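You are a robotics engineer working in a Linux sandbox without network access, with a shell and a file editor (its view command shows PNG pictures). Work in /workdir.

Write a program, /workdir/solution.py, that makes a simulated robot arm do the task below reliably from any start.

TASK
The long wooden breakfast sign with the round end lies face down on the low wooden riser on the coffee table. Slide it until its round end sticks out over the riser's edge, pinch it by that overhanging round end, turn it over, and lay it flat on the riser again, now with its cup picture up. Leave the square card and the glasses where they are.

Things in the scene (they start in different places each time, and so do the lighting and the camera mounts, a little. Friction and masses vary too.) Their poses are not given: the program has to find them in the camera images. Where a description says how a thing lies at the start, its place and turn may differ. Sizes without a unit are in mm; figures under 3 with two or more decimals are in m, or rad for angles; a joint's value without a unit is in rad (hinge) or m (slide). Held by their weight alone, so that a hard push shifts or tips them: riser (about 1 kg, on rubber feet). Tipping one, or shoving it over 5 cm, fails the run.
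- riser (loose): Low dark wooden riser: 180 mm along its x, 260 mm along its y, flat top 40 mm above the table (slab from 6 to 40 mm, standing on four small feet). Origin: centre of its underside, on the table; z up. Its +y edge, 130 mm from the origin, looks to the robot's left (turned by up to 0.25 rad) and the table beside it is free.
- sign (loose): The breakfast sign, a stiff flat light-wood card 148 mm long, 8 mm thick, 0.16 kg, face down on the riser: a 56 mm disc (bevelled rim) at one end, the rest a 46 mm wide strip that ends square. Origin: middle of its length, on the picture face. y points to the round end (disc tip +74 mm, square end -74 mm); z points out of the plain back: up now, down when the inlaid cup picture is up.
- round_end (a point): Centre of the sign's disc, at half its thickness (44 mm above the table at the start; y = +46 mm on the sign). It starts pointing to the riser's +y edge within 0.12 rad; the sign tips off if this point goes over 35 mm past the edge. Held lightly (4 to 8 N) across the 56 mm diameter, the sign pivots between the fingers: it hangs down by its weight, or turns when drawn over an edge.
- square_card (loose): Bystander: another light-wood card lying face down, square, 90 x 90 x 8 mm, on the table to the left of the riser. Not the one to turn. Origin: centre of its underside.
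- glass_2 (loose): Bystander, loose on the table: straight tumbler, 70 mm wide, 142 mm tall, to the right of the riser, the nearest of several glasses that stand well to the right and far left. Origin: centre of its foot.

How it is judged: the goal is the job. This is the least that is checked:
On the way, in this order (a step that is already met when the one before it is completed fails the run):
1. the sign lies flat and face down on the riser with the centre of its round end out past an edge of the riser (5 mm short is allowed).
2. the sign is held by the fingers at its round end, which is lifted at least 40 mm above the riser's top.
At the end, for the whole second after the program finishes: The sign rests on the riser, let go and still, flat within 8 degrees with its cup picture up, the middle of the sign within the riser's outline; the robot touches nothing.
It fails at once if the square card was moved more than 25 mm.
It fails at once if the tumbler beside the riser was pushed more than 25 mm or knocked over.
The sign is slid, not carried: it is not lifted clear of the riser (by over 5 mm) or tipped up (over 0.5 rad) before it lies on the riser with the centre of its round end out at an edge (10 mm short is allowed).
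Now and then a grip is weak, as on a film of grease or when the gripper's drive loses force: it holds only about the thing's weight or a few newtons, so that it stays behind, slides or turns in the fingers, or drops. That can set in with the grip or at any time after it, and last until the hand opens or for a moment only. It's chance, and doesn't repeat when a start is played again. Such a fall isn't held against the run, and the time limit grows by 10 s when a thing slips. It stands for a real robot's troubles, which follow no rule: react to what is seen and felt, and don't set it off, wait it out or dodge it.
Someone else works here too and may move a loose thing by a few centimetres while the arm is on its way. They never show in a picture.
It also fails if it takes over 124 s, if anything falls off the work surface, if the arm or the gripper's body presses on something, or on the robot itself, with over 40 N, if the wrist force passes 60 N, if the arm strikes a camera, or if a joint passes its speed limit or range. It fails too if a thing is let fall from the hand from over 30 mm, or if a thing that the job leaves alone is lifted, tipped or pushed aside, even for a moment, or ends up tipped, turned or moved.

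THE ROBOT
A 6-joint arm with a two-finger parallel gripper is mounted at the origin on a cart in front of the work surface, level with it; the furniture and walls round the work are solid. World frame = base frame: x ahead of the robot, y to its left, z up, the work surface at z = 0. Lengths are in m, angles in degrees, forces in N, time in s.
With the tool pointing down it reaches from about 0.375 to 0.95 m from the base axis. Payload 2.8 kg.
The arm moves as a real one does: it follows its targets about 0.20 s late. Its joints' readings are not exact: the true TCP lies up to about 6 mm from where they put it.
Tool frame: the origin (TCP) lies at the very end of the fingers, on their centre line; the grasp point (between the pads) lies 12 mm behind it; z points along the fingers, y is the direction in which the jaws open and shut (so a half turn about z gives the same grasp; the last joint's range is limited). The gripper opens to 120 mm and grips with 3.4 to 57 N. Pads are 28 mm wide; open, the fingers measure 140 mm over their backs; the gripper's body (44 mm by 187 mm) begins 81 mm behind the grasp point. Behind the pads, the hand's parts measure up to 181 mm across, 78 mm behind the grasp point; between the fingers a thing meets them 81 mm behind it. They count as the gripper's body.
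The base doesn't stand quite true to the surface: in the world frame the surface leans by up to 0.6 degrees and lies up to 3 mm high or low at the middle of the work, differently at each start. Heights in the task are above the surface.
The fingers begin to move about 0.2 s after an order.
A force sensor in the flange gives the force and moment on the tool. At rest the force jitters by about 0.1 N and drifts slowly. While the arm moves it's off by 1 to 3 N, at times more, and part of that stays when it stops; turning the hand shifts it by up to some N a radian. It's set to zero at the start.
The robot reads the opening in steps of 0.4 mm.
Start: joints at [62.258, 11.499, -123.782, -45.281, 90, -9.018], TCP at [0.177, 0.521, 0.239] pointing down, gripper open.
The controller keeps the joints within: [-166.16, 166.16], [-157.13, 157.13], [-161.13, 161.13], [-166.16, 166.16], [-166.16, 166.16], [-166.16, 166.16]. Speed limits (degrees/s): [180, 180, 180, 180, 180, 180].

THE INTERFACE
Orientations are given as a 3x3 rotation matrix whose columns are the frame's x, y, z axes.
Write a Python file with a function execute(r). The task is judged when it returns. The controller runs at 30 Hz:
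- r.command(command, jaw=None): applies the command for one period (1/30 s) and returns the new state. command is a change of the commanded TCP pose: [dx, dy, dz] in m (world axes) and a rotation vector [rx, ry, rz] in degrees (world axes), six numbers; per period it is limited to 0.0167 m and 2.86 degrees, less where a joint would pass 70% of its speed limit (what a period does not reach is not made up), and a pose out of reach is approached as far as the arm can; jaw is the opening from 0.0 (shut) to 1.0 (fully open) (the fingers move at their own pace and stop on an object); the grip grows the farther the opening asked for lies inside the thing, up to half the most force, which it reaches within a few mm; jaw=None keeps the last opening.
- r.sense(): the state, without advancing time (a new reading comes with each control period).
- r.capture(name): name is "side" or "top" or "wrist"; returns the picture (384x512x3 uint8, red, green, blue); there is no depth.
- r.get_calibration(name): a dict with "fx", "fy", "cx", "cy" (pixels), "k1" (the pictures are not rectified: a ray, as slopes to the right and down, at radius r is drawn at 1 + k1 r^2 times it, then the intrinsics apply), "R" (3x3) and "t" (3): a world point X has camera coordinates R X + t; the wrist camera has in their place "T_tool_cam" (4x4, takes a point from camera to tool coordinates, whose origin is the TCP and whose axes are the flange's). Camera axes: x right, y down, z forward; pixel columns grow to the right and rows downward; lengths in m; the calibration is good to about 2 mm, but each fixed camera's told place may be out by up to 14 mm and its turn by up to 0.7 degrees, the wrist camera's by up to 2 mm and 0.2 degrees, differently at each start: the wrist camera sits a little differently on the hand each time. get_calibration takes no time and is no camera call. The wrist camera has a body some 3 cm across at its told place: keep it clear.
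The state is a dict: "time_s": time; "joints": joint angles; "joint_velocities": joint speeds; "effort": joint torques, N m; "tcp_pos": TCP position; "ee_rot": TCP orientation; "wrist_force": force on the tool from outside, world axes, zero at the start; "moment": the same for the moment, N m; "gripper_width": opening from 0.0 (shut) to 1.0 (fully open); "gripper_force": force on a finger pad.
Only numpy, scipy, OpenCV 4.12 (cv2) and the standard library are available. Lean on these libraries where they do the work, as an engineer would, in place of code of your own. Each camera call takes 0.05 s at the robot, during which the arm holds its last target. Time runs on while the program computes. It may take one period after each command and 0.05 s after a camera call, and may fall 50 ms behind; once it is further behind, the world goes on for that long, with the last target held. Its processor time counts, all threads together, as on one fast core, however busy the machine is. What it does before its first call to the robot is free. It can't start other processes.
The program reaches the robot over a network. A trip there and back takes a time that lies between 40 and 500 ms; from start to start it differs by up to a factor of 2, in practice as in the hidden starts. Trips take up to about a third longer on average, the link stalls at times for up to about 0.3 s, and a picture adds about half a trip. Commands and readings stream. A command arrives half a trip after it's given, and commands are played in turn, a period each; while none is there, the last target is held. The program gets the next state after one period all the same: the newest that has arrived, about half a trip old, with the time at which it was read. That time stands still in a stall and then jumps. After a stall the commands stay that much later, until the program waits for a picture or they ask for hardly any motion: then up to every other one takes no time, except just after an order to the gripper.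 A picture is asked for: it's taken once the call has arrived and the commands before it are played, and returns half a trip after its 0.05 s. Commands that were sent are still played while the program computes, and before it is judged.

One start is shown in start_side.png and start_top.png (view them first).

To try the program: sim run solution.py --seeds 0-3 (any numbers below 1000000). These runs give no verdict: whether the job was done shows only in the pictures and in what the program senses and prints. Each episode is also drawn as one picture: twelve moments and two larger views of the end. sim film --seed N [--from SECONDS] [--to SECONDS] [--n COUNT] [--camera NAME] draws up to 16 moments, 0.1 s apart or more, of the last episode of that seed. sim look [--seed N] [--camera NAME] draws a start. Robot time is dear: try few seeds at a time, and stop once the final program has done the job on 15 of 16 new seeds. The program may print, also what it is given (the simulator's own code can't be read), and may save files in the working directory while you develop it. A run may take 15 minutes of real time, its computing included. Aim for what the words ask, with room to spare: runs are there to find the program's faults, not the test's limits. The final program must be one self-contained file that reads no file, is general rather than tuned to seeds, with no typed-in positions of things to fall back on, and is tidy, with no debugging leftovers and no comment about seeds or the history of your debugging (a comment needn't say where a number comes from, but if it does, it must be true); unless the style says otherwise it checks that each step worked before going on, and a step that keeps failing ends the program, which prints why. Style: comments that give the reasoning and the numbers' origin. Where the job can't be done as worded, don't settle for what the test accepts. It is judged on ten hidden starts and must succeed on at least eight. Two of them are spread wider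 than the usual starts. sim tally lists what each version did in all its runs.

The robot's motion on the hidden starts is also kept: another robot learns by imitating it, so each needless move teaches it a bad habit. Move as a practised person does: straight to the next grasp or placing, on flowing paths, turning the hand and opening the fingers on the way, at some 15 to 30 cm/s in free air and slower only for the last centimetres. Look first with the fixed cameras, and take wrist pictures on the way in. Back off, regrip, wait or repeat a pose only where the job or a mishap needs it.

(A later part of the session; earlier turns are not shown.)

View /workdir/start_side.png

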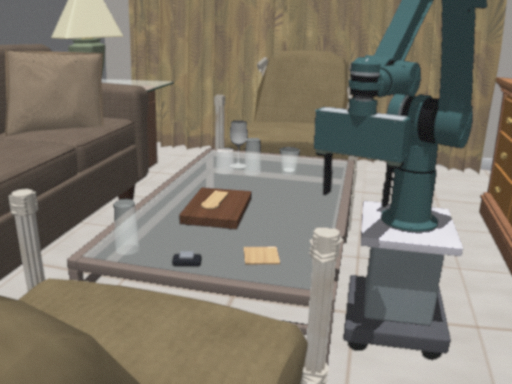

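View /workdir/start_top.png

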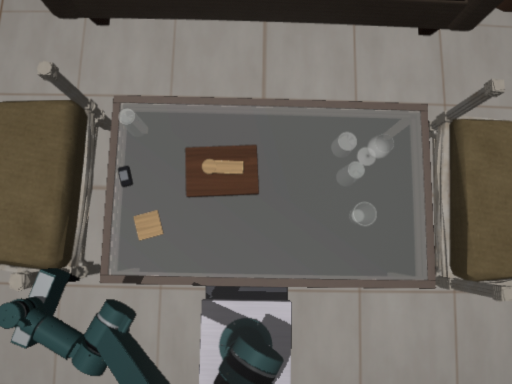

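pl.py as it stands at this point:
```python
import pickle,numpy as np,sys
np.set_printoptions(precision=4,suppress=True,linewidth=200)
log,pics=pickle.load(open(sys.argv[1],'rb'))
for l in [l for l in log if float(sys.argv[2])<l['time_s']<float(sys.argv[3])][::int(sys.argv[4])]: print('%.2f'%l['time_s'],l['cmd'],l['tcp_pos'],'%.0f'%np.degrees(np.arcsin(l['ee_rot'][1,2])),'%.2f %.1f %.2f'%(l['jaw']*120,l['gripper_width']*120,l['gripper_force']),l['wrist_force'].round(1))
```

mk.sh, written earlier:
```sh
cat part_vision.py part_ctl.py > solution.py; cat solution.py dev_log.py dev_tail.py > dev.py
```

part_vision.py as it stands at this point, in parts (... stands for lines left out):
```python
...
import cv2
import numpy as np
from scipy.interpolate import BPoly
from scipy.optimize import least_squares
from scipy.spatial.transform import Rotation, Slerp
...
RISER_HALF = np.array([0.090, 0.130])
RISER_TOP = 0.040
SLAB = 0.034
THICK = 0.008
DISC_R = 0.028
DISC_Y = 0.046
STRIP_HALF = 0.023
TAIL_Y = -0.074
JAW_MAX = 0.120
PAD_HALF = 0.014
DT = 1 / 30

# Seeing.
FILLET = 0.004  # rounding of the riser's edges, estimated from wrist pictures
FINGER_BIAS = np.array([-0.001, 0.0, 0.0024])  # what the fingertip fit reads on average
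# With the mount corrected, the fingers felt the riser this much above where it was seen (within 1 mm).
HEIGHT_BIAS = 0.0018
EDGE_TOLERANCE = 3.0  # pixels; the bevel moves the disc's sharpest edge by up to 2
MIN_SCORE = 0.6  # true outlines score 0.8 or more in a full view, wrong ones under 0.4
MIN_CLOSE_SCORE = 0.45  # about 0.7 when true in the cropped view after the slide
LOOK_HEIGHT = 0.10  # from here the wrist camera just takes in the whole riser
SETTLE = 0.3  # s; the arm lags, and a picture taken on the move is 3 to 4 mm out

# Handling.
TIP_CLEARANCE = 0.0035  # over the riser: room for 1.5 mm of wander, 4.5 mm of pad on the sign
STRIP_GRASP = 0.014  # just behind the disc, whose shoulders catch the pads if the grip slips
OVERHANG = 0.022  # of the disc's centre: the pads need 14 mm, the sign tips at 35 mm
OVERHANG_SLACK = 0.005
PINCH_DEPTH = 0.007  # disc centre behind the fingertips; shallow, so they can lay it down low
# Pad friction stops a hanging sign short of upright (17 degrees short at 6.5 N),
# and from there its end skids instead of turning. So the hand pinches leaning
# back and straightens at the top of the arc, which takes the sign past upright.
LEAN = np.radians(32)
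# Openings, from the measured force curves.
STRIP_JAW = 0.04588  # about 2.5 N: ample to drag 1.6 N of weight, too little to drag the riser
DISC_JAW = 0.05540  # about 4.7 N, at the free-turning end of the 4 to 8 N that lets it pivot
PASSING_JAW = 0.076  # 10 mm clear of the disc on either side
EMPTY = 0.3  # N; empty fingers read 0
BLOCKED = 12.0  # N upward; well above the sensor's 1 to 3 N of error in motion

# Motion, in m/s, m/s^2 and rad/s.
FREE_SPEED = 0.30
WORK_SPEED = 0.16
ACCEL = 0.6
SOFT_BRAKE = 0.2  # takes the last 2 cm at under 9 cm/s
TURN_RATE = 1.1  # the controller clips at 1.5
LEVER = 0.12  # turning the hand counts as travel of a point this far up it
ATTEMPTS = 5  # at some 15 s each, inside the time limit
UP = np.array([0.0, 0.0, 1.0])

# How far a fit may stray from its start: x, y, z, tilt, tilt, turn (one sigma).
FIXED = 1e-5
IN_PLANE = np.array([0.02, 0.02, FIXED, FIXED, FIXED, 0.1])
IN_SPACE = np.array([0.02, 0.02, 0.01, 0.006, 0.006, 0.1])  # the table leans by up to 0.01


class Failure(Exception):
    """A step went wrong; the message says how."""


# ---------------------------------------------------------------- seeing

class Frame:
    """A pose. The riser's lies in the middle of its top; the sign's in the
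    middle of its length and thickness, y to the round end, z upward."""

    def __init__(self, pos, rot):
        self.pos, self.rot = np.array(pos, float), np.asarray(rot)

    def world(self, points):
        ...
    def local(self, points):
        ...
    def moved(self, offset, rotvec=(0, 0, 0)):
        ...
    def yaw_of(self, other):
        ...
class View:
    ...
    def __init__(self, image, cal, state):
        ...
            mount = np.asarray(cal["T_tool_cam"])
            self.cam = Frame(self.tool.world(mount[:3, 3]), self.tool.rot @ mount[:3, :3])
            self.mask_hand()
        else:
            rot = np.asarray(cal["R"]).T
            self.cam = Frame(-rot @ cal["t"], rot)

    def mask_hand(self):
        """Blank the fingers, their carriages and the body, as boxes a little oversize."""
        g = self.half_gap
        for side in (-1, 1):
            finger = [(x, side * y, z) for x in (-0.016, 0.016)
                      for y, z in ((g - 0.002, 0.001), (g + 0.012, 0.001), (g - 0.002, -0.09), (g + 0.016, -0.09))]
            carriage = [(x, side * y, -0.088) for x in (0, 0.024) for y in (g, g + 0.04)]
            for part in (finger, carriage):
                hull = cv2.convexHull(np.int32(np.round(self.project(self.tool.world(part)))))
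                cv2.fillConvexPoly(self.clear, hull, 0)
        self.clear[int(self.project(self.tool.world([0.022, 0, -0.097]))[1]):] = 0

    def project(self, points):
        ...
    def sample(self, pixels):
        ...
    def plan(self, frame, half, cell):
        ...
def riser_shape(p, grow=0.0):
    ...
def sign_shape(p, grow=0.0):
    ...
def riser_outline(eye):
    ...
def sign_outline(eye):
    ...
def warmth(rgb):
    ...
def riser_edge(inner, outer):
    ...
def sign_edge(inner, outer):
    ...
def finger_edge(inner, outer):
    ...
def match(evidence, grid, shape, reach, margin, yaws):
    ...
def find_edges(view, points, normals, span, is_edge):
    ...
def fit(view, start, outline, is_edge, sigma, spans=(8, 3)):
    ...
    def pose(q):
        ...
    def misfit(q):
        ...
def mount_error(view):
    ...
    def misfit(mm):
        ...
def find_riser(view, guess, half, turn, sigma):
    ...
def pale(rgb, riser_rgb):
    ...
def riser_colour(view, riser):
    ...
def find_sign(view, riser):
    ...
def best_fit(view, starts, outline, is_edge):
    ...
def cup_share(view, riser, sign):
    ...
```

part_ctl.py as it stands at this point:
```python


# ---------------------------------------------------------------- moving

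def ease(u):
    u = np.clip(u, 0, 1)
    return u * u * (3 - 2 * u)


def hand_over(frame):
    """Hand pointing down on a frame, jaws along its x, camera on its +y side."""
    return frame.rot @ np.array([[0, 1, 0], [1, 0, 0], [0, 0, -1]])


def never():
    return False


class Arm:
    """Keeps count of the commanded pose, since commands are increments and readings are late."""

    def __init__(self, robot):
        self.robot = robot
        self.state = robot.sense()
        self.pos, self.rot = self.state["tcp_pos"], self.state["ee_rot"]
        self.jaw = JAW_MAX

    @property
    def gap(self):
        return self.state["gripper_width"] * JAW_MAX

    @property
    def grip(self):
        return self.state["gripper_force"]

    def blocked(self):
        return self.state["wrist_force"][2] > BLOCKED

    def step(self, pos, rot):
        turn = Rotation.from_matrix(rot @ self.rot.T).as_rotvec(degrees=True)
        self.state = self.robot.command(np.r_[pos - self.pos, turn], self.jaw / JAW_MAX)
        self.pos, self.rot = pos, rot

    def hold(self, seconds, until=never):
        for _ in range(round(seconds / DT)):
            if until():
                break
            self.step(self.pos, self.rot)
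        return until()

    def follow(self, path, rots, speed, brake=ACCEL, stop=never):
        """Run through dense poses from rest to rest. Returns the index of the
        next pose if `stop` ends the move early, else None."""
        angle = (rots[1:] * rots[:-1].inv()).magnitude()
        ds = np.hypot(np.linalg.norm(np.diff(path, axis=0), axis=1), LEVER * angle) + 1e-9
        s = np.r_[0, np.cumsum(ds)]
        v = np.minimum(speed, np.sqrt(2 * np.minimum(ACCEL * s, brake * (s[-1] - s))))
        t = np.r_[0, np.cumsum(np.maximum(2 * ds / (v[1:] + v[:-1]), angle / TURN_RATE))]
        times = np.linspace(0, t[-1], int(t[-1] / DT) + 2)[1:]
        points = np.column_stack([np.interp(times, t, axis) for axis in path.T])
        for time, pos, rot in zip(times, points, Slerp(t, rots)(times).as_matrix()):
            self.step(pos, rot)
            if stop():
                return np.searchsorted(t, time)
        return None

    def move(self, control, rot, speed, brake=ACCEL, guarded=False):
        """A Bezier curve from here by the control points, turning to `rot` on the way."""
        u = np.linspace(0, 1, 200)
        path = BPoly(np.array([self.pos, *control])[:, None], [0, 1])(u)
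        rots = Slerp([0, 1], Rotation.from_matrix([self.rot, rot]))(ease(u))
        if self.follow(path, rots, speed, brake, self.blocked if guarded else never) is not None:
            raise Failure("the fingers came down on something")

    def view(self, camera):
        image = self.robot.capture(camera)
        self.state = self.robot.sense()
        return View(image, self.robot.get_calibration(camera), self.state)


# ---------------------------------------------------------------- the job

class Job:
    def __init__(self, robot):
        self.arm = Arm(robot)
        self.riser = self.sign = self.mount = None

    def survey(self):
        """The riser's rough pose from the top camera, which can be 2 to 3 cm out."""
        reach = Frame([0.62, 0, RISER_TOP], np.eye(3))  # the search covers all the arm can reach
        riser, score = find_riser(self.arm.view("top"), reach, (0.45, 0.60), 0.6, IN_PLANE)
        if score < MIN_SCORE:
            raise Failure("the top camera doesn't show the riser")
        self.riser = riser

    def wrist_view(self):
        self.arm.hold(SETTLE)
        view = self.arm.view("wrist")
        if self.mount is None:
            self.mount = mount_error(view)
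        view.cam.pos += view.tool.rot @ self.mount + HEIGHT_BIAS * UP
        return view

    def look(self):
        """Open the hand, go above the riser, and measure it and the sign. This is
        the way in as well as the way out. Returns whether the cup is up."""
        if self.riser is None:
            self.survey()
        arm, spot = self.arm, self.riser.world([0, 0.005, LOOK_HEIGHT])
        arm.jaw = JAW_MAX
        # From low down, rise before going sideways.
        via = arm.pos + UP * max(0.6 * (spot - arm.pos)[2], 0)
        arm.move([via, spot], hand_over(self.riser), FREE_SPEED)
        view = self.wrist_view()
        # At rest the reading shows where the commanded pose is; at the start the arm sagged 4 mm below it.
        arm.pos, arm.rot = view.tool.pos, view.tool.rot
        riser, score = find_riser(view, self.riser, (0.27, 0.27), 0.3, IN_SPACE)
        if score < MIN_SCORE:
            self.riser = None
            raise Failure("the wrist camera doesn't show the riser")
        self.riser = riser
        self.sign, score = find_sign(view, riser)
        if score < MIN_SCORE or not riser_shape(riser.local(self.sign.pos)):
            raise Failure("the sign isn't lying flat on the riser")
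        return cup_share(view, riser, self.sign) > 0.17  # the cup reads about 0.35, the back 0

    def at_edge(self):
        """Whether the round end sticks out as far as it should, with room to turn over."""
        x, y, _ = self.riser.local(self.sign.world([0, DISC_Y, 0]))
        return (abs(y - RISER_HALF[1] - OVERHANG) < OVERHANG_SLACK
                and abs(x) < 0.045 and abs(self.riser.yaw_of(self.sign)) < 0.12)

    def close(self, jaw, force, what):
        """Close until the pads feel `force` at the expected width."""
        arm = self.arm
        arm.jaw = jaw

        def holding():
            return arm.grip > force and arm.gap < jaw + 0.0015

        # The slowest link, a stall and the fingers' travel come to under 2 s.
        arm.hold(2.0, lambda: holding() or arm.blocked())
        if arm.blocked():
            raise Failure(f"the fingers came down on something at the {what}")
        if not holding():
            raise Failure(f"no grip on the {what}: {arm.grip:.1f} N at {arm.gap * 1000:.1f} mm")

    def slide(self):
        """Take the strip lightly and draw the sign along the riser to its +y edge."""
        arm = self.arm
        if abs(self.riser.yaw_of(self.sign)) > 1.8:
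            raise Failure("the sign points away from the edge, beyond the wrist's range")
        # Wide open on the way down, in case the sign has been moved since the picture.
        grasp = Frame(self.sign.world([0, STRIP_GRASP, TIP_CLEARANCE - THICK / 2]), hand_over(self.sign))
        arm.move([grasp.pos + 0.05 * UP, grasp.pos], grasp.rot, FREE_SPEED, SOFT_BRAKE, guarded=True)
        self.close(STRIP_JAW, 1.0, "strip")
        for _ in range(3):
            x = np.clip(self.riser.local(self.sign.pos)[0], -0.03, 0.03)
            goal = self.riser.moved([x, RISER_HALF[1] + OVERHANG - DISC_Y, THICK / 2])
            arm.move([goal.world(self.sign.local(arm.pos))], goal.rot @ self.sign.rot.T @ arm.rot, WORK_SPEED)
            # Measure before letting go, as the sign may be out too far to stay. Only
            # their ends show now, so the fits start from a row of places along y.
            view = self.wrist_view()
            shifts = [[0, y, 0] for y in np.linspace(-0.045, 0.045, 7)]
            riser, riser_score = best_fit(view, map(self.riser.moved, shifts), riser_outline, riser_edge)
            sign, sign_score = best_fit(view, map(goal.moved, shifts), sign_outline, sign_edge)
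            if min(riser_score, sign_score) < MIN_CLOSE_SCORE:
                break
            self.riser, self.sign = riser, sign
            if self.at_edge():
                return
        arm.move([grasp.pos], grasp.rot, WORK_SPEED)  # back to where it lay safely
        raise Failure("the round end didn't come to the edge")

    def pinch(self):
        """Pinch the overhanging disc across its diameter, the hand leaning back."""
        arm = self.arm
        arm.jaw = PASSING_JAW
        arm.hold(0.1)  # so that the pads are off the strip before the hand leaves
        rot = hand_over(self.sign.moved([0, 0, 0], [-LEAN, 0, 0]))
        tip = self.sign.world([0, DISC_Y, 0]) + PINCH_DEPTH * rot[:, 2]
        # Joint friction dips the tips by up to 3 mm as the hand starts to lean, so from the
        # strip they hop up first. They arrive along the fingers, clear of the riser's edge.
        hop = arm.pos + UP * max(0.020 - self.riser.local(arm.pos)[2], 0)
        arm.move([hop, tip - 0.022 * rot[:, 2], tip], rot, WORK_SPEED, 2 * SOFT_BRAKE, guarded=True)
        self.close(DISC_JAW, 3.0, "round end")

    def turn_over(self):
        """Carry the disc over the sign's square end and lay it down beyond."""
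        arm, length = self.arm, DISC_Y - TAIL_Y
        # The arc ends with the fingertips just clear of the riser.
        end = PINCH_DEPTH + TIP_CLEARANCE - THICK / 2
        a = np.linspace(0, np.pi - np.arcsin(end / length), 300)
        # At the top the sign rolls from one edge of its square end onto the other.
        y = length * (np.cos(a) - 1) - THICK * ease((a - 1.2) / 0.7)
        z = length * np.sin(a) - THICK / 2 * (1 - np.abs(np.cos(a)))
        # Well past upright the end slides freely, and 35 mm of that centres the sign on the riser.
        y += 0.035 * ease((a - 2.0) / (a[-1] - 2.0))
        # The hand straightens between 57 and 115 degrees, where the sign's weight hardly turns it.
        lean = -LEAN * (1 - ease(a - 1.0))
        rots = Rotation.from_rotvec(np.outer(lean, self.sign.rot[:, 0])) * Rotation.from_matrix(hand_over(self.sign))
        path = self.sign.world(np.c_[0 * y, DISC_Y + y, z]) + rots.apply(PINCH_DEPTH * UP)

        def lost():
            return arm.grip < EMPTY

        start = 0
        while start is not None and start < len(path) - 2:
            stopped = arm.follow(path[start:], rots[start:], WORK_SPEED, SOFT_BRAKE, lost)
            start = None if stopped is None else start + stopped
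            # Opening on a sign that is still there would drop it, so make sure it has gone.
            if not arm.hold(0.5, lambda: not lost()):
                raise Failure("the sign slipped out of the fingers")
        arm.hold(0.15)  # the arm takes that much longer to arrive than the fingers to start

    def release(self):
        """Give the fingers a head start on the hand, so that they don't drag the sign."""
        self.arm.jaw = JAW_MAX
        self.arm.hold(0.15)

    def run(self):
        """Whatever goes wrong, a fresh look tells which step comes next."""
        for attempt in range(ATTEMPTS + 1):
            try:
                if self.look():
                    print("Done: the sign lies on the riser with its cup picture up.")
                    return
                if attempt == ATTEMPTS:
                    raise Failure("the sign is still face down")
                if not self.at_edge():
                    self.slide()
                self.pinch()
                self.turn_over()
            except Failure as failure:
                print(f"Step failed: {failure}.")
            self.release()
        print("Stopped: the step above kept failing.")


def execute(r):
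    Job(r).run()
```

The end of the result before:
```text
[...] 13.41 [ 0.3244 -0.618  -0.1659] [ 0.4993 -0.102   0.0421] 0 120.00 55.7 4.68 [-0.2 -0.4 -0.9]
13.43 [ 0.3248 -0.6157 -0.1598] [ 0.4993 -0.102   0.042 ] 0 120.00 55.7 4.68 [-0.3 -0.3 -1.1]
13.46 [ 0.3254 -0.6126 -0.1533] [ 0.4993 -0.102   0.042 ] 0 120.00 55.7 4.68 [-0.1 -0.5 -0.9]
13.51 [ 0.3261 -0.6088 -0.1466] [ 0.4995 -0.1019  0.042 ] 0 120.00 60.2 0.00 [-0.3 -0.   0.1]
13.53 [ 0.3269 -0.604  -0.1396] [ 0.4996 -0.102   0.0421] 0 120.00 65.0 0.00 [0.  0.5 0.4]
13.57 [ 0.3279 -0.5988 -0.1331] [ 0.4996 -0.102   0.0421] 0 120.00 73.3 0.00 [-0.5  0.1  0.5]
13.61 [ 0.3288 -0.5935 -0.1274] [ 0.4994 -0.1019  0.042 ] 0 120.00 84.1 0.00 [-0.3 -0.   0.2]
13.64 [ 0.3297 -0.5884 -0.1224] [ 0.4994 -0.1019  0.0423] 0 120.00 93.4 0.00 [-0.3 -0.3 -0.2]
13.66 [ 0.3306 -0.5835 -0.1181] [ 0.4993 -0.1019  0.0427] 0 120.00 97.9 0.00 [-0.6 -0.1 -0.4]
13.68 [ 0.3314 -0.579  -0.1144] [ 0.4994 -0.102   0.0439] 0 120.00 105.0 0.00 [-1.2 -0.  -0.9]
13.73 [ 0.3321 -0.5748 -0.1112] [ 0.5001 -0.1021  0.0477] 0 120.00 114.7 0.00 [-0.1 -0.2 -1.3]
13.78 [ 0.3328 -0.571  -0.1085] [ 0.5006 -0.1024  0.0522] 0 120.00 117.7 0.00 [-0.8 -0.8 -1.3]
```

```bash
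cd /workdir; python3 pl.py d/r225285304.pkl 8.1 9.5 1; python3 pl.py d/r225255760.pkl 8.8 9.5 1;python3 -c "
import pickle,numpy as np
np.set_printoptions(precision=2,suppress=True,linewidth=200)
log,pics=pickle.load(open('d/r225285304.pkl','rb'))
for l in log:
  if 8.4<l['time_s']<9: print('%.2f'%l['time_s'],l['joints'],l['effort'])"
```

```text
8.19 [ 0.3541 -0.4456 -0.1971] [0.5313 0.0748 0.0419] -0 76.00 46.0 2.45 [-0.5 -1.4  3.3]
8.22 [ 0.3541 -0.4456 -0.1971] [0.5313 0.0748 0.0419] -0 76.00 46.0 2.45 [-0.4 -1.4  3.4]
8.28 [ 0.3541 -0.4456 -0.1971] [0.5313 0.0748 0.0419] -0 76.00 46.0 2.45 [-0.4 -1.6  3.9]
8.31 [ 0.3541 -0.4456 -0.1968] [0.5313 0.0749 0.0418] -0 76.00 46.0 2.45 [-0.1 -1.7  4.7]
8.34 [ 0.3542 -0.4456 -0.1959] [0.5313 0.0749 0.0419] -0 76.00 46.0 2.45 [-0.2 -1.5  4.5]
8.38 [ 0.3542 -0.4452 -0.1944] [0.5313 0.0749 0.0419] -0 76.00 46.0 2.45 [-0.1 -1.5  4.6]
8.41 [ 0.3544 -0.4445 -0.1927] [0.5313 0.075  0.0418] 0 76.00 46.0 2.46 [-0.4 -1.4  4.5]
8.43 [ 0.3546 -0.4433 -0.1911] [0.5313 0.0751 0.0418] 0 76.00 46.0 2.46 [-0.  -1.5  5. ]
8.45 [ 0.355  -0.4417 -0.1897] [0.5313 0.0751 0.0418] 0 76.00 46.0 2.46 [-0.1 -1.8  4.6]
8.48 [ 0.3554 -0.4398 -0.1885] [0.5313 0.0751 0.0418] 0 76.00 46.0 2.46 [-0.  -1.8  4.9]
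8.54 [ 0.3559 -0.4375 -0.1876] [0.5313 0.0751 0.0418] 0 76.00 46.0 2.46 [-0.2 -1.8  5.1]
8.57 [ 0.3564 -0.4351 -0.187 ] [0.5313 0.0751 0.0418] 0 76.00 46.0 2.47 [-0.1 -1.7  4.9]
8.60 [ 0.3568 -0.4327 -0.1866] [0.5313 0.0751 0.0418] 0 76.00 46.0 2.48 [ 0.  -1.8  5.2]
8.62 [ 0.3573 -0.4304 -0.1865] [0.5313 0.0751 0.0418] 0 76.00 46.0 2.48 [-0.1 -2.   5.3]
8.65 [ 0.3578 -0.4282 -0.1866] [0.5312 0.0753 0.0417] 0 76.00 46.3 0.00 [ 0.4 -2.2  3.2]
8.71 [ 0.3583 -0.426  -0.1869] [0.5291 0.0762 0.04  ] 0 76.00 55.7 0.00 [-0.9  0.1 -1.1]
8.74 [ 0.3587 -0.4239 -0.1874] [0.5281 0.0765 0.04  ] 0 76.00 63.5 4.28 [-9.  -0.7  9.1]
8.78 [ 0.3591 -0.4218 -0.1881] [0.5284 0.0768 0.04  ] -0 76.00 69.9 5.02 [-7.5 -1.2  9.6]
8.81 [ 0.3595 -0.4199 -0.189 ] [0.5281 0.0769 0.0401] -0 76.00 72.9 5.50 [-7.  -1.6  9.9]
8.84 [ 0.3599 -0.4183 -0.1902] [0.5273 0.0771 0.0404] -1 76.00 74.4 2.82 [-5.4 -1.9  5.6]
8.88 [ 0.3602 -0.4169 -0.1915] [0.5269 0.0772 0.0407] -2 76.00 75.1 1.63 [-2.9 -3.1  3.5]
8.90 [ 0.3604 -0.4159 -0.1929] [0.5269 0.0781 0.041 ] -3 76.00 75.5 0.06 [-1.7 -2.7  0.1]
8.93 [ 0.3605 -0.4153 -0.1946] [0.5271 0.08   0.0416] -4 76.00 75.9 0.00 [-1.  -2.1 -0.2]
8.97 [ 0.3605 -0.4151 -0.1963] [0.5274 0.0821 0.0424] -5 76.00 75.9 0.00 [-1.1 -0.6 -0.6]
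9.01 [ 0.3605 -0.4153 -0.1981] [0.528  0.0844 0.0432] -7 76.00 75.9 0.00 [-0.4 -0.5  0.9]
9.04 [ 0.3604 -0.4157 -0.1997] [0.5285 0.0865 0.0436] -9 76.00 75.9 0.00 [ 0.  -1.2  0.3]
9.07 [ 0.3603 -0.4163 -0.201 ] [0.5289 0.0887 0.0437] -11 76.00 75.9 0.00 [-0.5 -1.   0.4]
9.11 [ 0.3602 -0.4167 -0.202 ] [0.5292 0.091  0.0438] -13 76.00 75.9 0.00 [-0.1 -0.9  0.2]
9.14 [ 0.3601 -0.417  -0.2025] [0.5296 0.0931 0.0442] -14 76.00 75.9 0.00 [-0.4  0.2  0.2]
9.17 [ 0.3601 -0.4172 -0.2027] [0.5303 0.0947 0.0449] -16 76.00 75.9 0.00 [-0.7 -0.2  0.1]
9.20 [ 0.3601 -0.4172 -0.2027] [0.5318 0.097  0.046 ] -18 55.40 75.9 0.00 [-0.6 -0.5 -0.3]
9.24 [ 0.3601 -0.4172 -0.2027] [0.5335 0.0998 0.0464] -20 55.40 75.9 0.00 [-0.1 -0.3  0.9]
9.27 [ 0.3601 -0.4172 -0.2027] [0.5338 0.1012 0.046 ] -21 55.40 75.9 0.00 [-0.5 -0.7  0.3]
9.31 [ 0.3601 -0.4172 -0.2027] [0.5339 0.1032 0.0447] -23 55.40 75.9 0.00 [-0.6 -0.8 -0.6]
9.34 [ 0.3601 -0.4172 -0.2027] [0.534  0.1046 0.0434] -25 55.40 75.9 0.00 [-0.3 -0.5 -0.3]
9.38 [ 0.3601 -0.4172 -0.2027] [0.5341 0.1056 0.0421] -26 55.40 75.9 0.00 [-0.6 -0.4 -0. ]
9.41 [ 0.3601 -0.4172 -0.2027] [0.5342 0.1063 0.0407] -27 55.40 75.9 0.00 [-0.9 -0.7  0.9]
9.43 [ 0.3601 -0.4172 -0.2027] [0.5342 0.1066 0.0397] -28 55.40 75.9 0.00 [-1.1 -0.4  0.1]
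9.47 [ 0.3601 -0.4172 -0.2027] [0.5342 0.1067 0.0383] -29 55.40 75.9 0.00 [-0.7 -0.5 -0.7]
8.82 [ 0.3305 -0.4033 -0.1876] [0.5058 0.1069 0.0408] 0 76.00 46.0 2.38 [ 0.8 -2.2  4.9]
8.83 [ 0.3308 -0.4009 -0.1873] [0.5058 0.1069 0.0408] 0 76.00 46.0 2.38 [ 1.1 -2.2  5.2]
8.87 [ 0.3311 -0.3985 -0.1871] [0.5058 0.107  0.0408] 0 76.00 46.0 2.39 [ 1.1 -2.2  4.4]
8.90 [ 0.3315 -0.3963 -0.1872] [0.5057 0.1071 0.0408] 0 76.00 46.0 2.40 [ 0.9 -2.3  4.8]
8.93 [ 0.3318 -0.394  -0.1875] [0.5058 0.1071 0.0408] 0 76.00 46.0 2.39 [ 0.7 -2.4  4.4]
8.98 [ 0.3321 -0.3919 -0.188 ] [0.5052 0.1076 0.0403] 0 76.00 47.8 0.00 [ 0.6 -0.2  0.8]
9.03 [ 0.3323 -0.3898 -0.1886] [0.5034 0.1078 0.039 ] 0 76.00 55.7 0.00 [-1.  -0.  -0.2]
9.05 [ 0.3326 -0.3878 -0.1896] [0.503  0.108  0.0387] 0 76.00 61.7 0.00 [-0.3 -0.8  0.2]
9.08 [ 0.3328 -0.3862 -0.1907] [0.5027 0.1084 0.0386] 0 76.00 68.8 2.79 [-3.4 -0.4  6.6]
9.12 [ 0.333  -0.3848 -0.192 ] [0.5012 0.1086 0.0387] -0 76.00 72.9 4.25 [-7.4  0.3  9.2]
9.16 [ 0.3332 -0.3838 -0.1934] [0.5008 0.1088 0.0391] -1 76.00 74.4 0.19 [-1.  -1.2  1.1]
9.19 [ 0.3333 -0.3831 -0.1951] [0.5013 0.1093 0.0399] -2 76.00 75.1 0.00 [ 1.  -1.7 -0.1]
9.22 [ 0.3333 -0.3829 -0.1968] [0.5017 0.1103 0.041 ] -3 76.00 75.5 0.00 [-0.1 -1.2 -0.5]
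9.26 [ 0.3333 -0.3831 -0.1986] [0.5021 0.1121 0.0421] -4 76.00 75.9 0.00 [ 0.  -1.   0.3]
9.28 [ 0.3332 -0.3835 -0.2002] [0.5024 0.1135 0.0427] -5 76.00 75.9 0.00 [-0.6 -1.   0.3]
9.32 [ 0.3332 -0.3841 -0.2015] [0.5026 0.1153 0.0433] -7 76.00 75.9 0.00 [-0.1 -1.1  0.8]
9.34 [ 0.3331 -0.3845 -0.2025] [0.5028 0.117  0.0436] -8 76.00 75.9 0.00 [0.8 0.3 0.3]
9.37 [ 0.3331 -0.3848 -0.203 ] [0.5031 0.1188 0.0439] -9 76.00 75.9 0.00 [-0.1 -0.   0.1]
9.43 [ 0.3331 -0.385  -0.2032] [0.5034 0.1223 0.0441] -12 76.00 75.9 0.00 [-0.3 -0.1 -0.1]
9.46 [ 0.3331 -0.385  -0.2032] [0.5036 0.1244 0.044 ] -14 55.40 75.9 0.00 [-0.3  0.6 -0.7]
9.48 [ 0.3331 -0.385  -0.2032] [0.5037 0.1259 0.044 ] -16 55.40 75.9 0.00 [-0.8 -0.4 -0.7]
8.41 [  -1.2    40.41 -129.9   -79.3    89.99  -81.15] [ 10.64 -13.26  13.18  -0.13   1.23   0.77]
8.43 [  -1.2    40.41 -129.9   -79.3    89.99  -81.15] [ 10.55 -13.27  13.1   -0.1    1.27   0.77]
8.45 [  -1.2    40.41 -129.9   -79.3    89.99  -81.15] [ 10.5  -13.2   13.03  -0.08   1.29   0.77]
8.48 [  -1.2    40.41 -129.9   -79.3    89.99  -81.14] [ 10.61 -13.08  12.91  -0.05   1.31   0.77]
8.54 [  -1.2    40.41 -129.9   -79.29   89.98  -81.15] [ 10.62 -13.02  12.68   0.     1.35   0.76]
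8.57 [  -1.2    40.41 -129.9   -79.29   89.99  -81.14] [ 10.64 -12.91  12.54   0.01   1.37   0.76]
8.60 [  -1.2    40.42 -129.9   -79.29   89.99  -81.14] [ 10.64 -13.16  12.42   0.05   1.38   0.76]
8.62 [  -1.2    40.42 -129.9   -79.29   89.99  -81.14] [ 10.66 -14.09  12.27   0.1    1.4    0.76]
8.65 [  -1.19   40.41 -129.89  -79.26   90.03  -81.15] [ 10.86 -17.03  12.1    0.12   1.36   0.78]
8.71 [  -1.15   40.47 -129.96  -79.     90.13  -81.13] [ 10.93 -32.85  12.58  -1.08   0.3    0.86]
8.74 [  -1.1    40.4  -130.03  -78.9    90.09  -81.02] [ 12.77 -47.05  14.4   -0.39  -0.88   0.73]
8.78 [  -0.99   40.38 -129.94  -78.74   89.92  -80.89] [ 14.51 -52.01  17.37   0.03  -1.     0.83]
8.81 [  -0.82   40.31 -129.87  -78.47   89.59  -80.67] [ 17.61 -54.18  16.51   0.77  -1.18   0.89]
8.84 [  -0.51   40.15 -129.77  -77.96   88.92  -80.32] [ 19.17 -51.19  18.58   0.31  -1.06   0.95]
8.88 [  -0.06   39.99 -129.55  -77.28   87.98  -79.8 ] [ 19.48 -51.05  18.62  -0.    -0.76   0.9 ]
8.90 [   0.35   39.86 -129.32  -76.68   87.3   -79.37] [ 20.66 -50.98  18.63  -0.1   -0.91   0.98]
8.93 [   1.06   39.69 -128.92  -75.78   86.18  -78.65] [ 19.31 -50.42  17.99  -0.16  -1.32   1.03]
8.97 [   1.89   39.53 -128.46  -74.76   84.84  -77.8 ] [ 16.08 -48.56  18.01  -0.05  -1.38   1.02]
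```

```bash
cd /workdir; python3 - <<'E'
s=open('part_vision.py').read()
s=s.replace('''# With the mount corrected, the fingers felt the riser this much above where it was seen (within 1 mm).
HEIGHT_BIAS = 0.0018''','''# With the mount corrected, the fingers touched the riser some 1.5 to 3 mm above where it was seen.
HEIGHT_BIAS = 0.0025''')
a=s.index("MIN_SCORE ="); b=s.index("LOOK_HEIGHT")
s=s[:a]+"MIN_SCORE = 0.6  # true outlines score 0.8 or more\n"+s[b:]
s=s.replace("TIP_CLEARANCE = 0.0035  # over the riser: room for 1.5 mm of wander, 4.5 mm of pad on the sign","TIP_CLEARANCE = 0.004  # over the riser: room for the arm's 2 mm of wander, and 4 mm of pad on the sign")
s=s.replace('''            for part in (finger, carriage):
                hull = cv2.convexHull(np.int32(np.round(self.project(self.tool.world(part)))))
                cv2.fillConvexPoly(self.clear, hull, 0)
''','''            self.blank(self.tool.world(finger))
            self.blank(self.tool.world(carriage))
''')
s=s.replace('''    def mask_hand(self):''','''    def blank(self, points):
        cv2.fillConvexPoly(self.clear, cv2.convexHull(np.int32(np.round(self.project(points)))), 0)

    def mask_hand(self):''')
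open('part_vision.py','w').write(s)
s=open('part_ctl.py').read()
a=s.index("            riser, riser_score ="); b=s.index("                break\n            self.riser, self.sign")
s=s[:a]+'''            sign, sign_score = best_fit(view, map(goal.moved, shifts), sign_outline, sign_edge)
            view.blank(sign.world(sign_outline(UP)[0]))  # it hides part of the riser's edge
            riser, riser_score = best_fit(view, map(self.riser.moved, shifts), riser_outline, riser_edge)
            if min(riser_score, sign_score) < MIN_SCORE:
'''+s[b:]
s=s.replace("so from the\n        # strip they hop","so from the\n        # strip they hop")
open('part_ctl.py','w').write(s)
E
sh mk.sh
cat > inj.py <<'E'
MODE=%r
class Inj(Rec):
    n=0; k=0
    def command(s,c,j=None):
        if MODE[0]=='drop' and j is not None and abs(j*.12-DISC_JAW)<1e-6 and s.n>=0:
            z=s.cmd[2]
            if s.n==0: s.z0=z; s.p0=s.cmd.copy(); s.n=1
            if np.linalg.norm((s.cmd-s.p0)[:2])>MODE[1]: j=j+.015; s.k=1
        elif s.k: s.n=-1
        return Rec.command(s,c,j)
class J(Job):
    first=True
    def look(s):
        o=Job.look(s)
        if s.first and MODE[0]=='sign': s.sign=s.sign.moved(MODE[1])
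        if s.first and MODE[0]=='both': d=s.riser.rot@MODE[1]; s.sign.pos+=d; s.riser.pos+=d
        s.first=False
        return o
def execute(r):
    r=Inj(r)
    try: J(r).run()
    finally: r.save()
E
cat > inj.sh <<'E'
python3 -c "print(open('dev.py').read()+open('inj.py').read()%($2,))" > i$1.py; sim run i$1.py --seeds $1
E
sh inj.sh 20 "('drop',.07)"; sh inj.sh 21 "('drop',.125)"; sh inj.sh 22 "('sign',[.02,-.025,0])"; sh inj.sh 23 "('both',[-.015,.03,0])"
```

```text
seed 20: ran (27.91 s, 0.57 s of it while the program computed)
  peaks (forces smoothed over 0.04 s; joint_speed as a share of its limit): {'wrist_N': 6.03, 'joint_speed': 0.32}
  printed:
     riser [ 0.6227 -0.1112  0.04  ] [-0.  0.] yaw 0.02 sc 0.99
     mount [-0.6668  0.0166  0.7198]
     riser [ 0.621  -0.1009  0.0396] [0.0032 0.0096] yaw 0.01 sc 1.00
     sign [-0.0055 -0.0348] yaw 0.12 sc 0.93 cup 0.00
      close [-0.0001  0.0024] 0.84
      close [-0.0001  0.0007] 0.83
    Step failed: the sign slipped out of the fingers.
     riser [ 0.6216 -0.0982  0.0411] [-0.     0.012] yaw 0.01 sc 0.99
     sign [-0.0066  0.0565] yaw 0.01 sc 0.95 cup 0.00
      close [ 0.0001 -0.0034] 0.78
      close [-0.0013 -0.0019] 1.00
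     riser [ 0.6197 -0.0985  0.0407] [0.0026 0.012 ] yaw 0.01 sc 1.00
     sign [-0.0042 -0.017 ] yaw -3.13 sc 0.98 cup 0.37
    Done: the sign lies on the riser with its cup picture up.
    /workdir/d/r225452431.pkl
seed 20 drawn, picture: /workdir/pics/film_18_20.png
1 run
seed 21: ran (16.78 s, 0.38 s of it while the program computed)
  peaks (forces smoothed over 0.04 s; joint_speed as a share of its limit): {'wrist_N': 2.67, 'joint_speed': 0.32}
  printed:
     riser [0.7009 0.074  0.04  ] [-0. -0.] yaw -0.21 sc 0.98
     mount [-1.31   -0.0762  0.5991]
     riser [0.6836 0.0582 0.0375] [0.002  0.0102] yaw -0.21 sc 1.00
     sign [0.0083 0.0128] yaw -0.09 sc 0.96 cup 0.00
      close [ 0.0006 -0.0001] 0.97
      close [-0.0009  0.0003] 0.98
    Step failed: the sign slipped out of the fingers.
     riser [0.6828 0.0596 0.0383] [0.0118 0.0123] yaw -0.21 sc 0.95
     sign [ 0.0081 -0.0647] yaw -3.13 sc 0.95 cup 0.33
    Done: the sign lies on the riser with its cup picture up.
    /workdir/d/r225483316.pkl
seed 21 drawn, picture: /workdir/pics/film_19_21.png
1 run
seed 22: ran (18.84 s, 0.53 s of it while the program computed)
  peaks (forces smoothed over 0.04 s; joint_speed as a share of its limit): {'wrist_N': 11.57, 'joint_speed': 0.28}
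  printed:
     riser [0.6038 0.0186 0.04  ] [-0. -0.] yaw 0.07 sc 0.99
     mount [ 0.0814 -0.2376 -0.7078]
     riser [0.6038 0.0208 0.0364] [0.0099 0.0054] yaw 0.08 sc 1.00
     sign [-0.0024  0.0127] yaw 0.08 sc 0.95 cup 0.00
      close [-0.0002  0.0254] 0.83
      close [-0.0005 -0.0001] 0.99
      close [0.0019 0.0039] 0.85
      close [ 0.0003 -0.0006] 0.97
     riser [0.6025 0.0225 0.037 ] [0.0104 0.006 ] yaw 0.08 sc 1.00
     sign [ 0.022  -0.0106] yaw -3.12 sc 0.98 cup 0.38
    Done: the sign lies on the riser with its cup picture up.
    /workdir/d/r225519055.pkl
seed 22 drawn, picture: /workdir/pics/film_20_22.png
1 run
seed 23: ran (34.18 s, 0.51 s of it while the program computed)
  peaks (forces smoothed over 0.04 s; joint_speed as a share of its limit): {'wrist_N': 13.96, 'joint_speed': 0.22}
  printed:
     riser [ 0.6928 -0.003   0.04  ] [-0. -0.] yaw -0.20 sc 1.00
     mount [-0.1289 -0.1957  1.6495]
     riser [0.6886 0.0049 0.0407] [0.0034 0.0111] yaw -0.19 sc 1.00
     sign [0.0092 0.0069] yaw -0.07 sc 0.97 cup 0.00
      close [-0.    -0.045] 0.14
      close [-0.     -0.0296] 0.40
    Step failed: the round end didn't come to the edge.
     riser [0.6876 0.005  0.0419] [0.0043 0.0102] yaw -0.19 sc 1.00
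     sign [-0.006  -0.0252] yaw -0.07 sc 0.98 cup 0.00
    Step failed: no grip on the strip: 0.4 N at 46.0 mm.
     riser [0.6882 0.0066 0.0424] [0.0019 0.0117] yaw -0.19 sc 1.00
     sign [-0.006  -0.0251] yaw -0.07 sc 0.97 cup 0.00
    Step failed: no grip on the strip: 0.0 N at 46.0 mm.
     riser [0.6881 0.0063 0.042 ] [0.0033 0.0108] yaw -0.19 sc 1.00
     sign [-0.006  -0.0251] yaw -0.07 sc 0.97 cup 0.00
    Step failed: no grip on the strip: 0.0 N at 46.0 mm.
     riser [0.6883 0.0068 0.0424] [0.0057 0.0112] yaw -0.19 sc 1.00
     sign [-0.0061 -0.025 ] yaw -0.07 sc 0.97 cup 0.00
    Step failed: no grip on the strip: 0.0 N at 46.0 mm.
     riser [0.6882 0.0065 0.0423] [0.0028 0.0125] yaw -0.19 sc 1.00
     sign [-0.006  -0.0251] yaw -0.07 sc 0.97 cup 0.00
    Step failed: the sign is still face down.
    Stopped: the step above kept failing.
    /workdir/d/r225602270.pkl
seed 23 drawn, picture: /workdir/pics/film_21_23.png
1 run
```

```bash
cd /workdir; python3 - <<'E'
s=open('part_vision.py').read()
s=s.replace("SETTLE = 0.3 ","SETTLE = 0.4 ")
open('part_vision.py','w').write(s)
s=open('part_ctl.py').read()
s=s.replace("hand_over(self.riser), FREE_SPEED)","hand_over(self.riser), FREE_SPEED, 2 * SOFT_BRAKE)")
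open('part_ctl.py','w').write(s)
E
sh mk.sh; cat dev.py > e4.py; cat >> e4.py <<'E'
def execute(r):
    r=Rec(r); j=Job(r); a=j.arm; j.look(); S=j.sign
    def at(h,y=STRIP_GRASP): return S.world([0,y,h-THICK/2])
    a.move([at(.05),at(.008)],hand_over(S),.3,SOFT_BRAKE); a.jaw=STRIP_JAW
    for h in (8,7,6,5,4,3):
        a.jaw=.05; a.move([at(h/1000)],a.rot,.1); a.hold(.15); a.jaw=STRIP_JAW; a.hold(1.1)
        print(h,'%.1f'%(1000*j.riser.local(a.state['tcp_pos'])[2]),'%.2f'%a.grip)
        if a.grip>2: break
    a.jaw=.076; a.move([at(.002)],a.rot,.1); a.hold(.7); f0=a.state['wrist_force'][2]
    for i in range(110):
        a.step(a.pos-UP*.00006,a.rot)
        if a.state['wrist_force'][2]-f0>2.5: break
    print('TOUCH',1000*j.riser.local(a.state['tcp_pos'])[2]); a.move([at(.01)],a.rot,.1); j.look(); r.save()
E
sim run e4.py --seeds 23,10,6,5 || true
```

```text
seed 23: ran (20.54 s, 0.17 s of it while the program computed)
  peaks (forces smoothed over 0.04 s; joint_speed as a share of its limit): {'wrist_N': 14.35, 'joint_speed': 0.22}
  printed:
     riser [ 0.6928 -0.003   0.04  ] [-0. -0.] yaw -0.20 sc 1.00
     mount [-0.1329 -0.1872  1.6598]
     riser [0.6881 0.0053 0.0411] [0.0035 0.0117] yaw -0.19 sc 1.00
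     sign [0.0091 0.0069] yaw -0.07 sc 0.97 cup 0.00
    8 8.0 0.00
    7 6.9 0.00
    6 6.1 0.00
    5 5.0 0.84
    4 4.1 1.55
    3 2.7 2.11
    TOUCH -0.9098866275944465
     riser [0.6879 0.0054 0.0417] [0.0037 0.013 ] yaw -0.19 sc 1.00
     sign [0.0095 0.0067] yaw -0.07 sc 0.97 cup 0.00
    /workdir/d/r225662736.pkl
seed 10: ran (19.57 s, 0.18 s of it while the program computed)
  peaks (forces smoothed over 0.04 s; joint_speed as a share of its limit): {'wrist_N': 14.98, 'joint_speed': 0.25}
  printed:
     riser [ 0.5112 -0.034   0.04  ] [ 0. -0.] yaw -0.18 sc 1.00
     mount [ 0.5717  1.3773 -0.8913]
     riser [ 0.5084 -0.0412  0.0401] [0.0166 0.0007] yaw -0.17 sc 1.00
     sign [ 0.0008 -0.0295] yaw 0.08 sc 0.99 cup 0.00
    8 7.6 0.00
    7 6.9 0.00
    6 5.9 0.08
    5 4.7 1.27
    4 3.9 1.77
    3 2.8 2.16
    TOUCH -0.5955932770561712
     riser [ 0.5088 -0.0408  0.0406] [0.0159 0.0016] yaw -0.18 sc 1.00
     sign [ 0.001  -0.0301] yaw 0.09 sc 0.99 cup 0.00
    /workdir/d/r225659572.pkl
seed 6: ran (20.39 s, 0.14 s of it while the program computed)
  peaks (forces smoothed over 0.04 s; joint_speed as a share of its limit): {'wrist_N': 13.33, 'joint_speed': 0.24}
  printed:
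     riser [0.655  0.0592 0.04  ] [-0. -0.] yaw -0.06 sc 0.99
     mount [-0.4696 -0.5176  1.4665]
     riser [0.6529 0.0598 0.0398] [0.0135 0.0041] yaw -0.06 sc 1.00
     sign [ 0.0294 -0.0052] yaw -0.04 sc 0.95 cup 0.00
    8 7.9 0.00
    7 6.8 0.00
    6 6.1 0.00
    5 5.0 0.31
    4 4.0 1.44
    3 2.9 2.01
    TOUCH -1.3779975884088438
     riser [0.6516 0.0593 0.0402] [0.0153 0.0048] yaw -0.06 sc 1.00
     sign [ 0.0305 -0.0053] yaw -0.05 sc 0.95 cup 0.00
    /workdir/d/r225663992.pkl
seed 5: ran (20.13 s, 0.18 s of it while the program computed)
  peaks (forces smoothed over 0.04 s; joint_speed as a share of its limit): {'wrist_N': 19.69, 'joint_speed': 0.25}
  printed:
     riser [ 0.5206 -0.0131  0.04  ] [-0.  0.] yaw -0.12 sc 1.00
     mount [-1.9287 -0.4503 -0.8836]
     riser [ 0.5186 -0.0143  0.0379] [ 0.0073 -0.0028] yaw -0.11 sc 1.00
     sign [-0.0268 -0.0176] yaw -0.11 sc 0.96 cup 0.00
    8 7.9 0.00
    7 6.8 0.00
    6 5.8 0.00
    5 4.6 1.23
    4 4.1 1.55
    3 3.0 2.08
    TOUCH -0.7710665400642464
     riser [ 0.5195 -0.0139  0.039 ] [ 0.006  -0.0035] yaw -0.11 sc 1.00
     sign [-0.0267 -0.0177] yaw -0.11 sc 0.96 cup 0.00
    /workdir/d/r225661871.pkl
seed 5 drawn, picture: /workdir/pics/film_25_5.png
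seed 6 drawn, picture: /workdir/pics/film_25_6.png
seed 10 drawn, picture: /workdir/pics/film_25_10.png
seed 23 drawn, picture: /workdir/pics/film_25_23.png
4 run
```

```bash
cd /workdir; python3 - <<'E'
s=open('part_vision.py').read()
s=s.replace('''# With the mount corrected, the fingers touched the riser some 1.5 to 3 mm above where it was seen.
HEIGHT_BIAS = 0.0025''','''# With the mount corrected, the fingers touch the riser this much above where it is seen, within 0.5 mm.
HEIGHT_BIAS = 0.0016''')
a=s.index("TIP_CLEARANCE ="); b=s.index("STRIP_GRASP =")
s=s[:a]+'''TIP_CLEARANCE = 0.0035  # over the riser; measured, the pads take the strip from 0 to 6 mm up
EDGE_RISE = 0.001  # at the +y edge the fingers meet the riser about this much sooner
'''+s[b:]
s=s.replace("STRIP_JAW = 0.04588  # about 2.5 N","STRIP_JAW = 0.04588  # about 2 N")
s=s.replace("BLOCKED = 12.0","JAMMED = 15.0  # N; the fingers have met something wider than they should\nBLOCKED = 12.0")
s=s.replace('''class Failure(Exception):
    """A step went wrong; the message says how."""
''','''class Failure(Exception):
    """A step went wrong; `adjust` is how much higher to hold the fingertips next time."""

    def __init__(self, message, adjust=0.0):
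        super().__init__(message)
        self.adjust = adjust
''')
open('part_vision.py','w').write(s)
s=open('part_ctl.py').read()
s=s.replace('Failure("the fingers came down on something")','Failure("the fingers came down on something", adjust=0.001)')
s=s.replace('''lambda: holding() or arm.blocked())''','''lambda: holding() or arm.grip > JAMMED or arm.blocked())''')
s=s.replace('something at the {what}")','something at the {what}", adjust=0.001)')
s=s.replace('''{arm.gap * 1000:.1f} mm")''','''{arm.gap * 1000:.1f} mm",
                          adjust=-0.001 if arm.grip < force else 0.0)''')
s=s.replace("        self.riser = self.sign = self.mount = None\n","        self.riser = self.sign = self.mount = None\n        self.clearance = TIP_CLEARANCE\n")
s=s.replace("STRIP_GRASP, TIP_CLEARANCE - THICK","STRIP_GRASP, self.clearance - THICK")
s=s.replace('self.close(STRIP_JAW, 1.0, "strip")\n','self.close(STRIP_JAW, 0.7, "strip")\n        height = self.clearance + EDGE_RISE - THICK / 2\n')
s=s.replace('''            arm.move([goal.world(self.sign.local(arm.pos))], goal''','''            held_at = [*self.sign.local(arm.pos)[:2], height]
            arm.move([goal.world(held_at)], goal''')
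s=s.replace('''                print(f"Step failed: {failure}.")
''','''                print(f"Step failed: {failure}.")
                self.clearance = np.clip(self.clearance + failure.adjust, 0.0015, 0.0055)
''')
s=s.replace("        z = length * np.sin(a) - THICK / 2 * (1 - np.abs(np.cos(a)))\n","        z = length * np.sin(a) - THICK / 2 * (1 - np.abs(np.cos(a)))\n        # 1 mm extra there lets that end swing through without jamming.\n        z += 0.001 * np.sin(a) ** 4\n")
open('part_ctl.py','w').write(s)
E
sh mk.sh; sh inj.sh 23 "('both',[-.015,.03,0])"; sh inj.sh 24 "('drop',.105)"; sh inj.sh 25 "('sign',[-.03,.012,0])"; sim run dev.py --seeds 10,5,26,27 | grep -v '^  *\(riser\|mount\)'
```

```text
seed 23: ran (21.98 s, 0.29 s of it while the program computed)
  peaks (forces smoothed over 0.04 s; joint_speed as a share of its limit): {'wrist_N': 8.36, 'joint_speed': 0.29}
  printed:
     riser [ 0.6928 -0.003   0.04  ] [-0. -0.] yaw -0.20 sc 1.00
     mount [-0.1329 -0.1872  1.6598]
     riser [0.6881 0.0053 0.0402] [0.0035 0.0117] yaw -0.19 sc 1.00
     sign [0.0091 0.0069] yaw -0.07 sc 0.97 cup 0.00
    Step failed: no grip on the strip: 28.9 N at 52.3 mm.
     riser [0.6868 0.0044 0.0409] [0.0039 0.0111] yaw -0.19 sc 1.00
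     sign [-0.0007  0.0044] yaw 0.11 sc 0.97 cup 0.00
      close [-0.      0.0014] 0.91
      close [0.0009 0.0014] 1.00
     riser [0.688  0.0059 0.0407] [0.0025 0.0116] yaw -0.19 sc 1.00
     sign [-0.0025 -0.0147] yaw -3.13 sc 0.98 cup 0.34
    Done: the sign lies on the riser with its cup picture up.
    /workdir/d/r225732103.pkl
seed 23 drawn, picture: /workdir/pics/film_26_23.png
1 run
seed 24: ran (16.92 s, 0.32 s of it while the program computed)
  peaks (forces smoothed over 0.04 s; joint_speed as a share of its limit): {'wrist_N': 2.49, 'joint_speed': 0.29}
  printed:
     riser [0.6132 0.0087 0.04  ] [-0.  0.] yaw 0.01 sc 1.00
     mount [-1.9425  1.6717 -0.8185]
     riser [ 0.6215 -0.0113  0.0391] [ 0.0003 -0.0053] yaw 0.00 sc 1.00
     sign [ 0.004  -0.0082] yaw -0.10 sc 0.95 cup 0.00
      close [ 0.0002 -0.0019] 0.87
      close [ 0.0005 -0.0006] 0.99
    Step failed: the sign slipped out of the fingers.
     riser [ 0.6213 -0.0105  0.0394] [ 0.002  -0.0039] yaw 0.00 sc 1.00
     sign [-0.0168 -0.0167] yaw -2.59 sc 0.95 cup 0.35
    Done: the sign lies on the riser with its cup picture up.
    /workdir/d/r225763554.pkl
seed 24 drawn, picture: /workdir/pics/film_27_24.png
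1 run
seed 25: ran (23.22 s, 0.38 s of it while the program computed)
  peaks (forces smoothed over 0.04 s; joint_speed as a share of its limit): {'wrist_N': 7.1, 'joint_speed': 0.31}
  printed:
     riser [ 0.5489 -0.0801  0.04  ] [-0. -0.] yaw -0.06 sc 1.00
     mount [0.205  1.3329 0.3664]
     riser [ 0.5572 -0.0788  0.0379] [0.017  0.0044] yaw -0.07 sc 1.00
     sign [-0.0295 -0.0269] yaw 0.07 sc 0.99 cup 0.00
    Step failed: no grip on the strip: 29.0 N at 52.0 mm.
     riser [ 0.558  -0.0783  0.0387] [0.0142 0.0045] yaw -0.07 sc 0.97
     sign [-0.0527 -0.0327] yaw 0.27 sc 0.97 cup 0.00
      close [ 0.0006 -0.0011] 0.90
      close [ 0.0005 -0.0008] 1.00
     riser [ 0.5574 -0.078   0.0384] [0.018  0.0045] yaw -0.07 sc 1.00
     sign [-0.0302 -0.0156] yaw 3.14 sc 1.00 cup 0.34
    Done: the sign lies on the riser with its cup picture up.
    /workdir/d/r225807372.pkl
seed 25 drawn, picture: /workdir/pics/film_28_25.png
1 run
seed 10: ran (16.68 s, 0.3 s of it while the program computed)
  peaks (forces smoothed over 0.04 s; joint_speed as a share of its limit): {'wrist_N': 4.52, 'joint_speed': 0.29}
  printed:
     sign [ 0.0008 -0.0295] yaw 0.08 sc 0.99 cup 0.00
      close [0.0001 0.0002] 0.97
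      close [ 0.0005 -0.0007] 0.96
     sign [ 0.0002 -0.0168] yaw 3.14 sc 0.99 cup 0.33
    Done: the sign lies on the riser with its cup picture up.
    /workdir/d/r225838797.pkl
seed 5: ran (17.36 s, 0.27 s of it while the program computed)
  peaks (forces smoothed over 0.04 s; joint_speed as a share of its limit): {'wrist_N': 2.44, 'joint_speed': 0.29}
  printed:
     sign [-0.0268 -0.0176] yaw -0.11 sc 0.96 cup 0.00
      close [-0.0001  0.0006] 0.92
      close [ 0.0014 -0.0011] 0.96
     sign [-0.0281 -0.016 ] yaw 3.14 sc 0.97 cup 0.33
    Done: the sign lies on the riser with its cup picture up.
    /workdir/d/r225839901.pkl
seed 26: ran (16.14 s, 0.25 s of it while the program computed)
  peaks (forces smoothed over 0.04 s; joint_speed as a share of its limit): {'wrist_N': 3.1, 'joint_speed': 0.3}
  printed:
     sign [ 0.019  -0.0093] yaw -0.08 sc 0.97 cup 0.00
      close [-0.0002 -0.0019] 0.86
      close [ 0.0002 -0.0011] 0.97
     sign [ 0.0172 -0.0161] yaw -3.11 sc 0.99 cup 0.34
    Done: the sign lies on the riser with its cup picture up.
    /workdir/d/r225838604.pkl
seed 27: ran (16.95 s, 0.28 s of it while the program computed)
  peaks (forces smoothed over 0.04 s; joint_speed as a share of its limit): {'wrist_N': 5.97, 'joint_speed': 0.3}
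  printed:
     sign [0.0259 0.0029] yaw -0.07 sc 0.97 cup 0.00
      close [0.     0.0002] 0.97
      close [-0.0005 -0.001 ] 0.96
     sign [ 0.0253 -0.0162] yaw -3.11 sc 0.97 cup 0.33
    Done: the sign lies on the riser with its cup picture up.
    /workdir/d/r225839795.pkl
seed 5 drawn, picture: /workdir/pics/film_32_5.png
seed 10 drawn, picture: /workdir/pics/film_32_10.png
seed 26 drawn, picture: /workdir/pics/film_32_26.png
seed 27 drawn, picture: /workdir/pics/film_32_27.png
4 run
```

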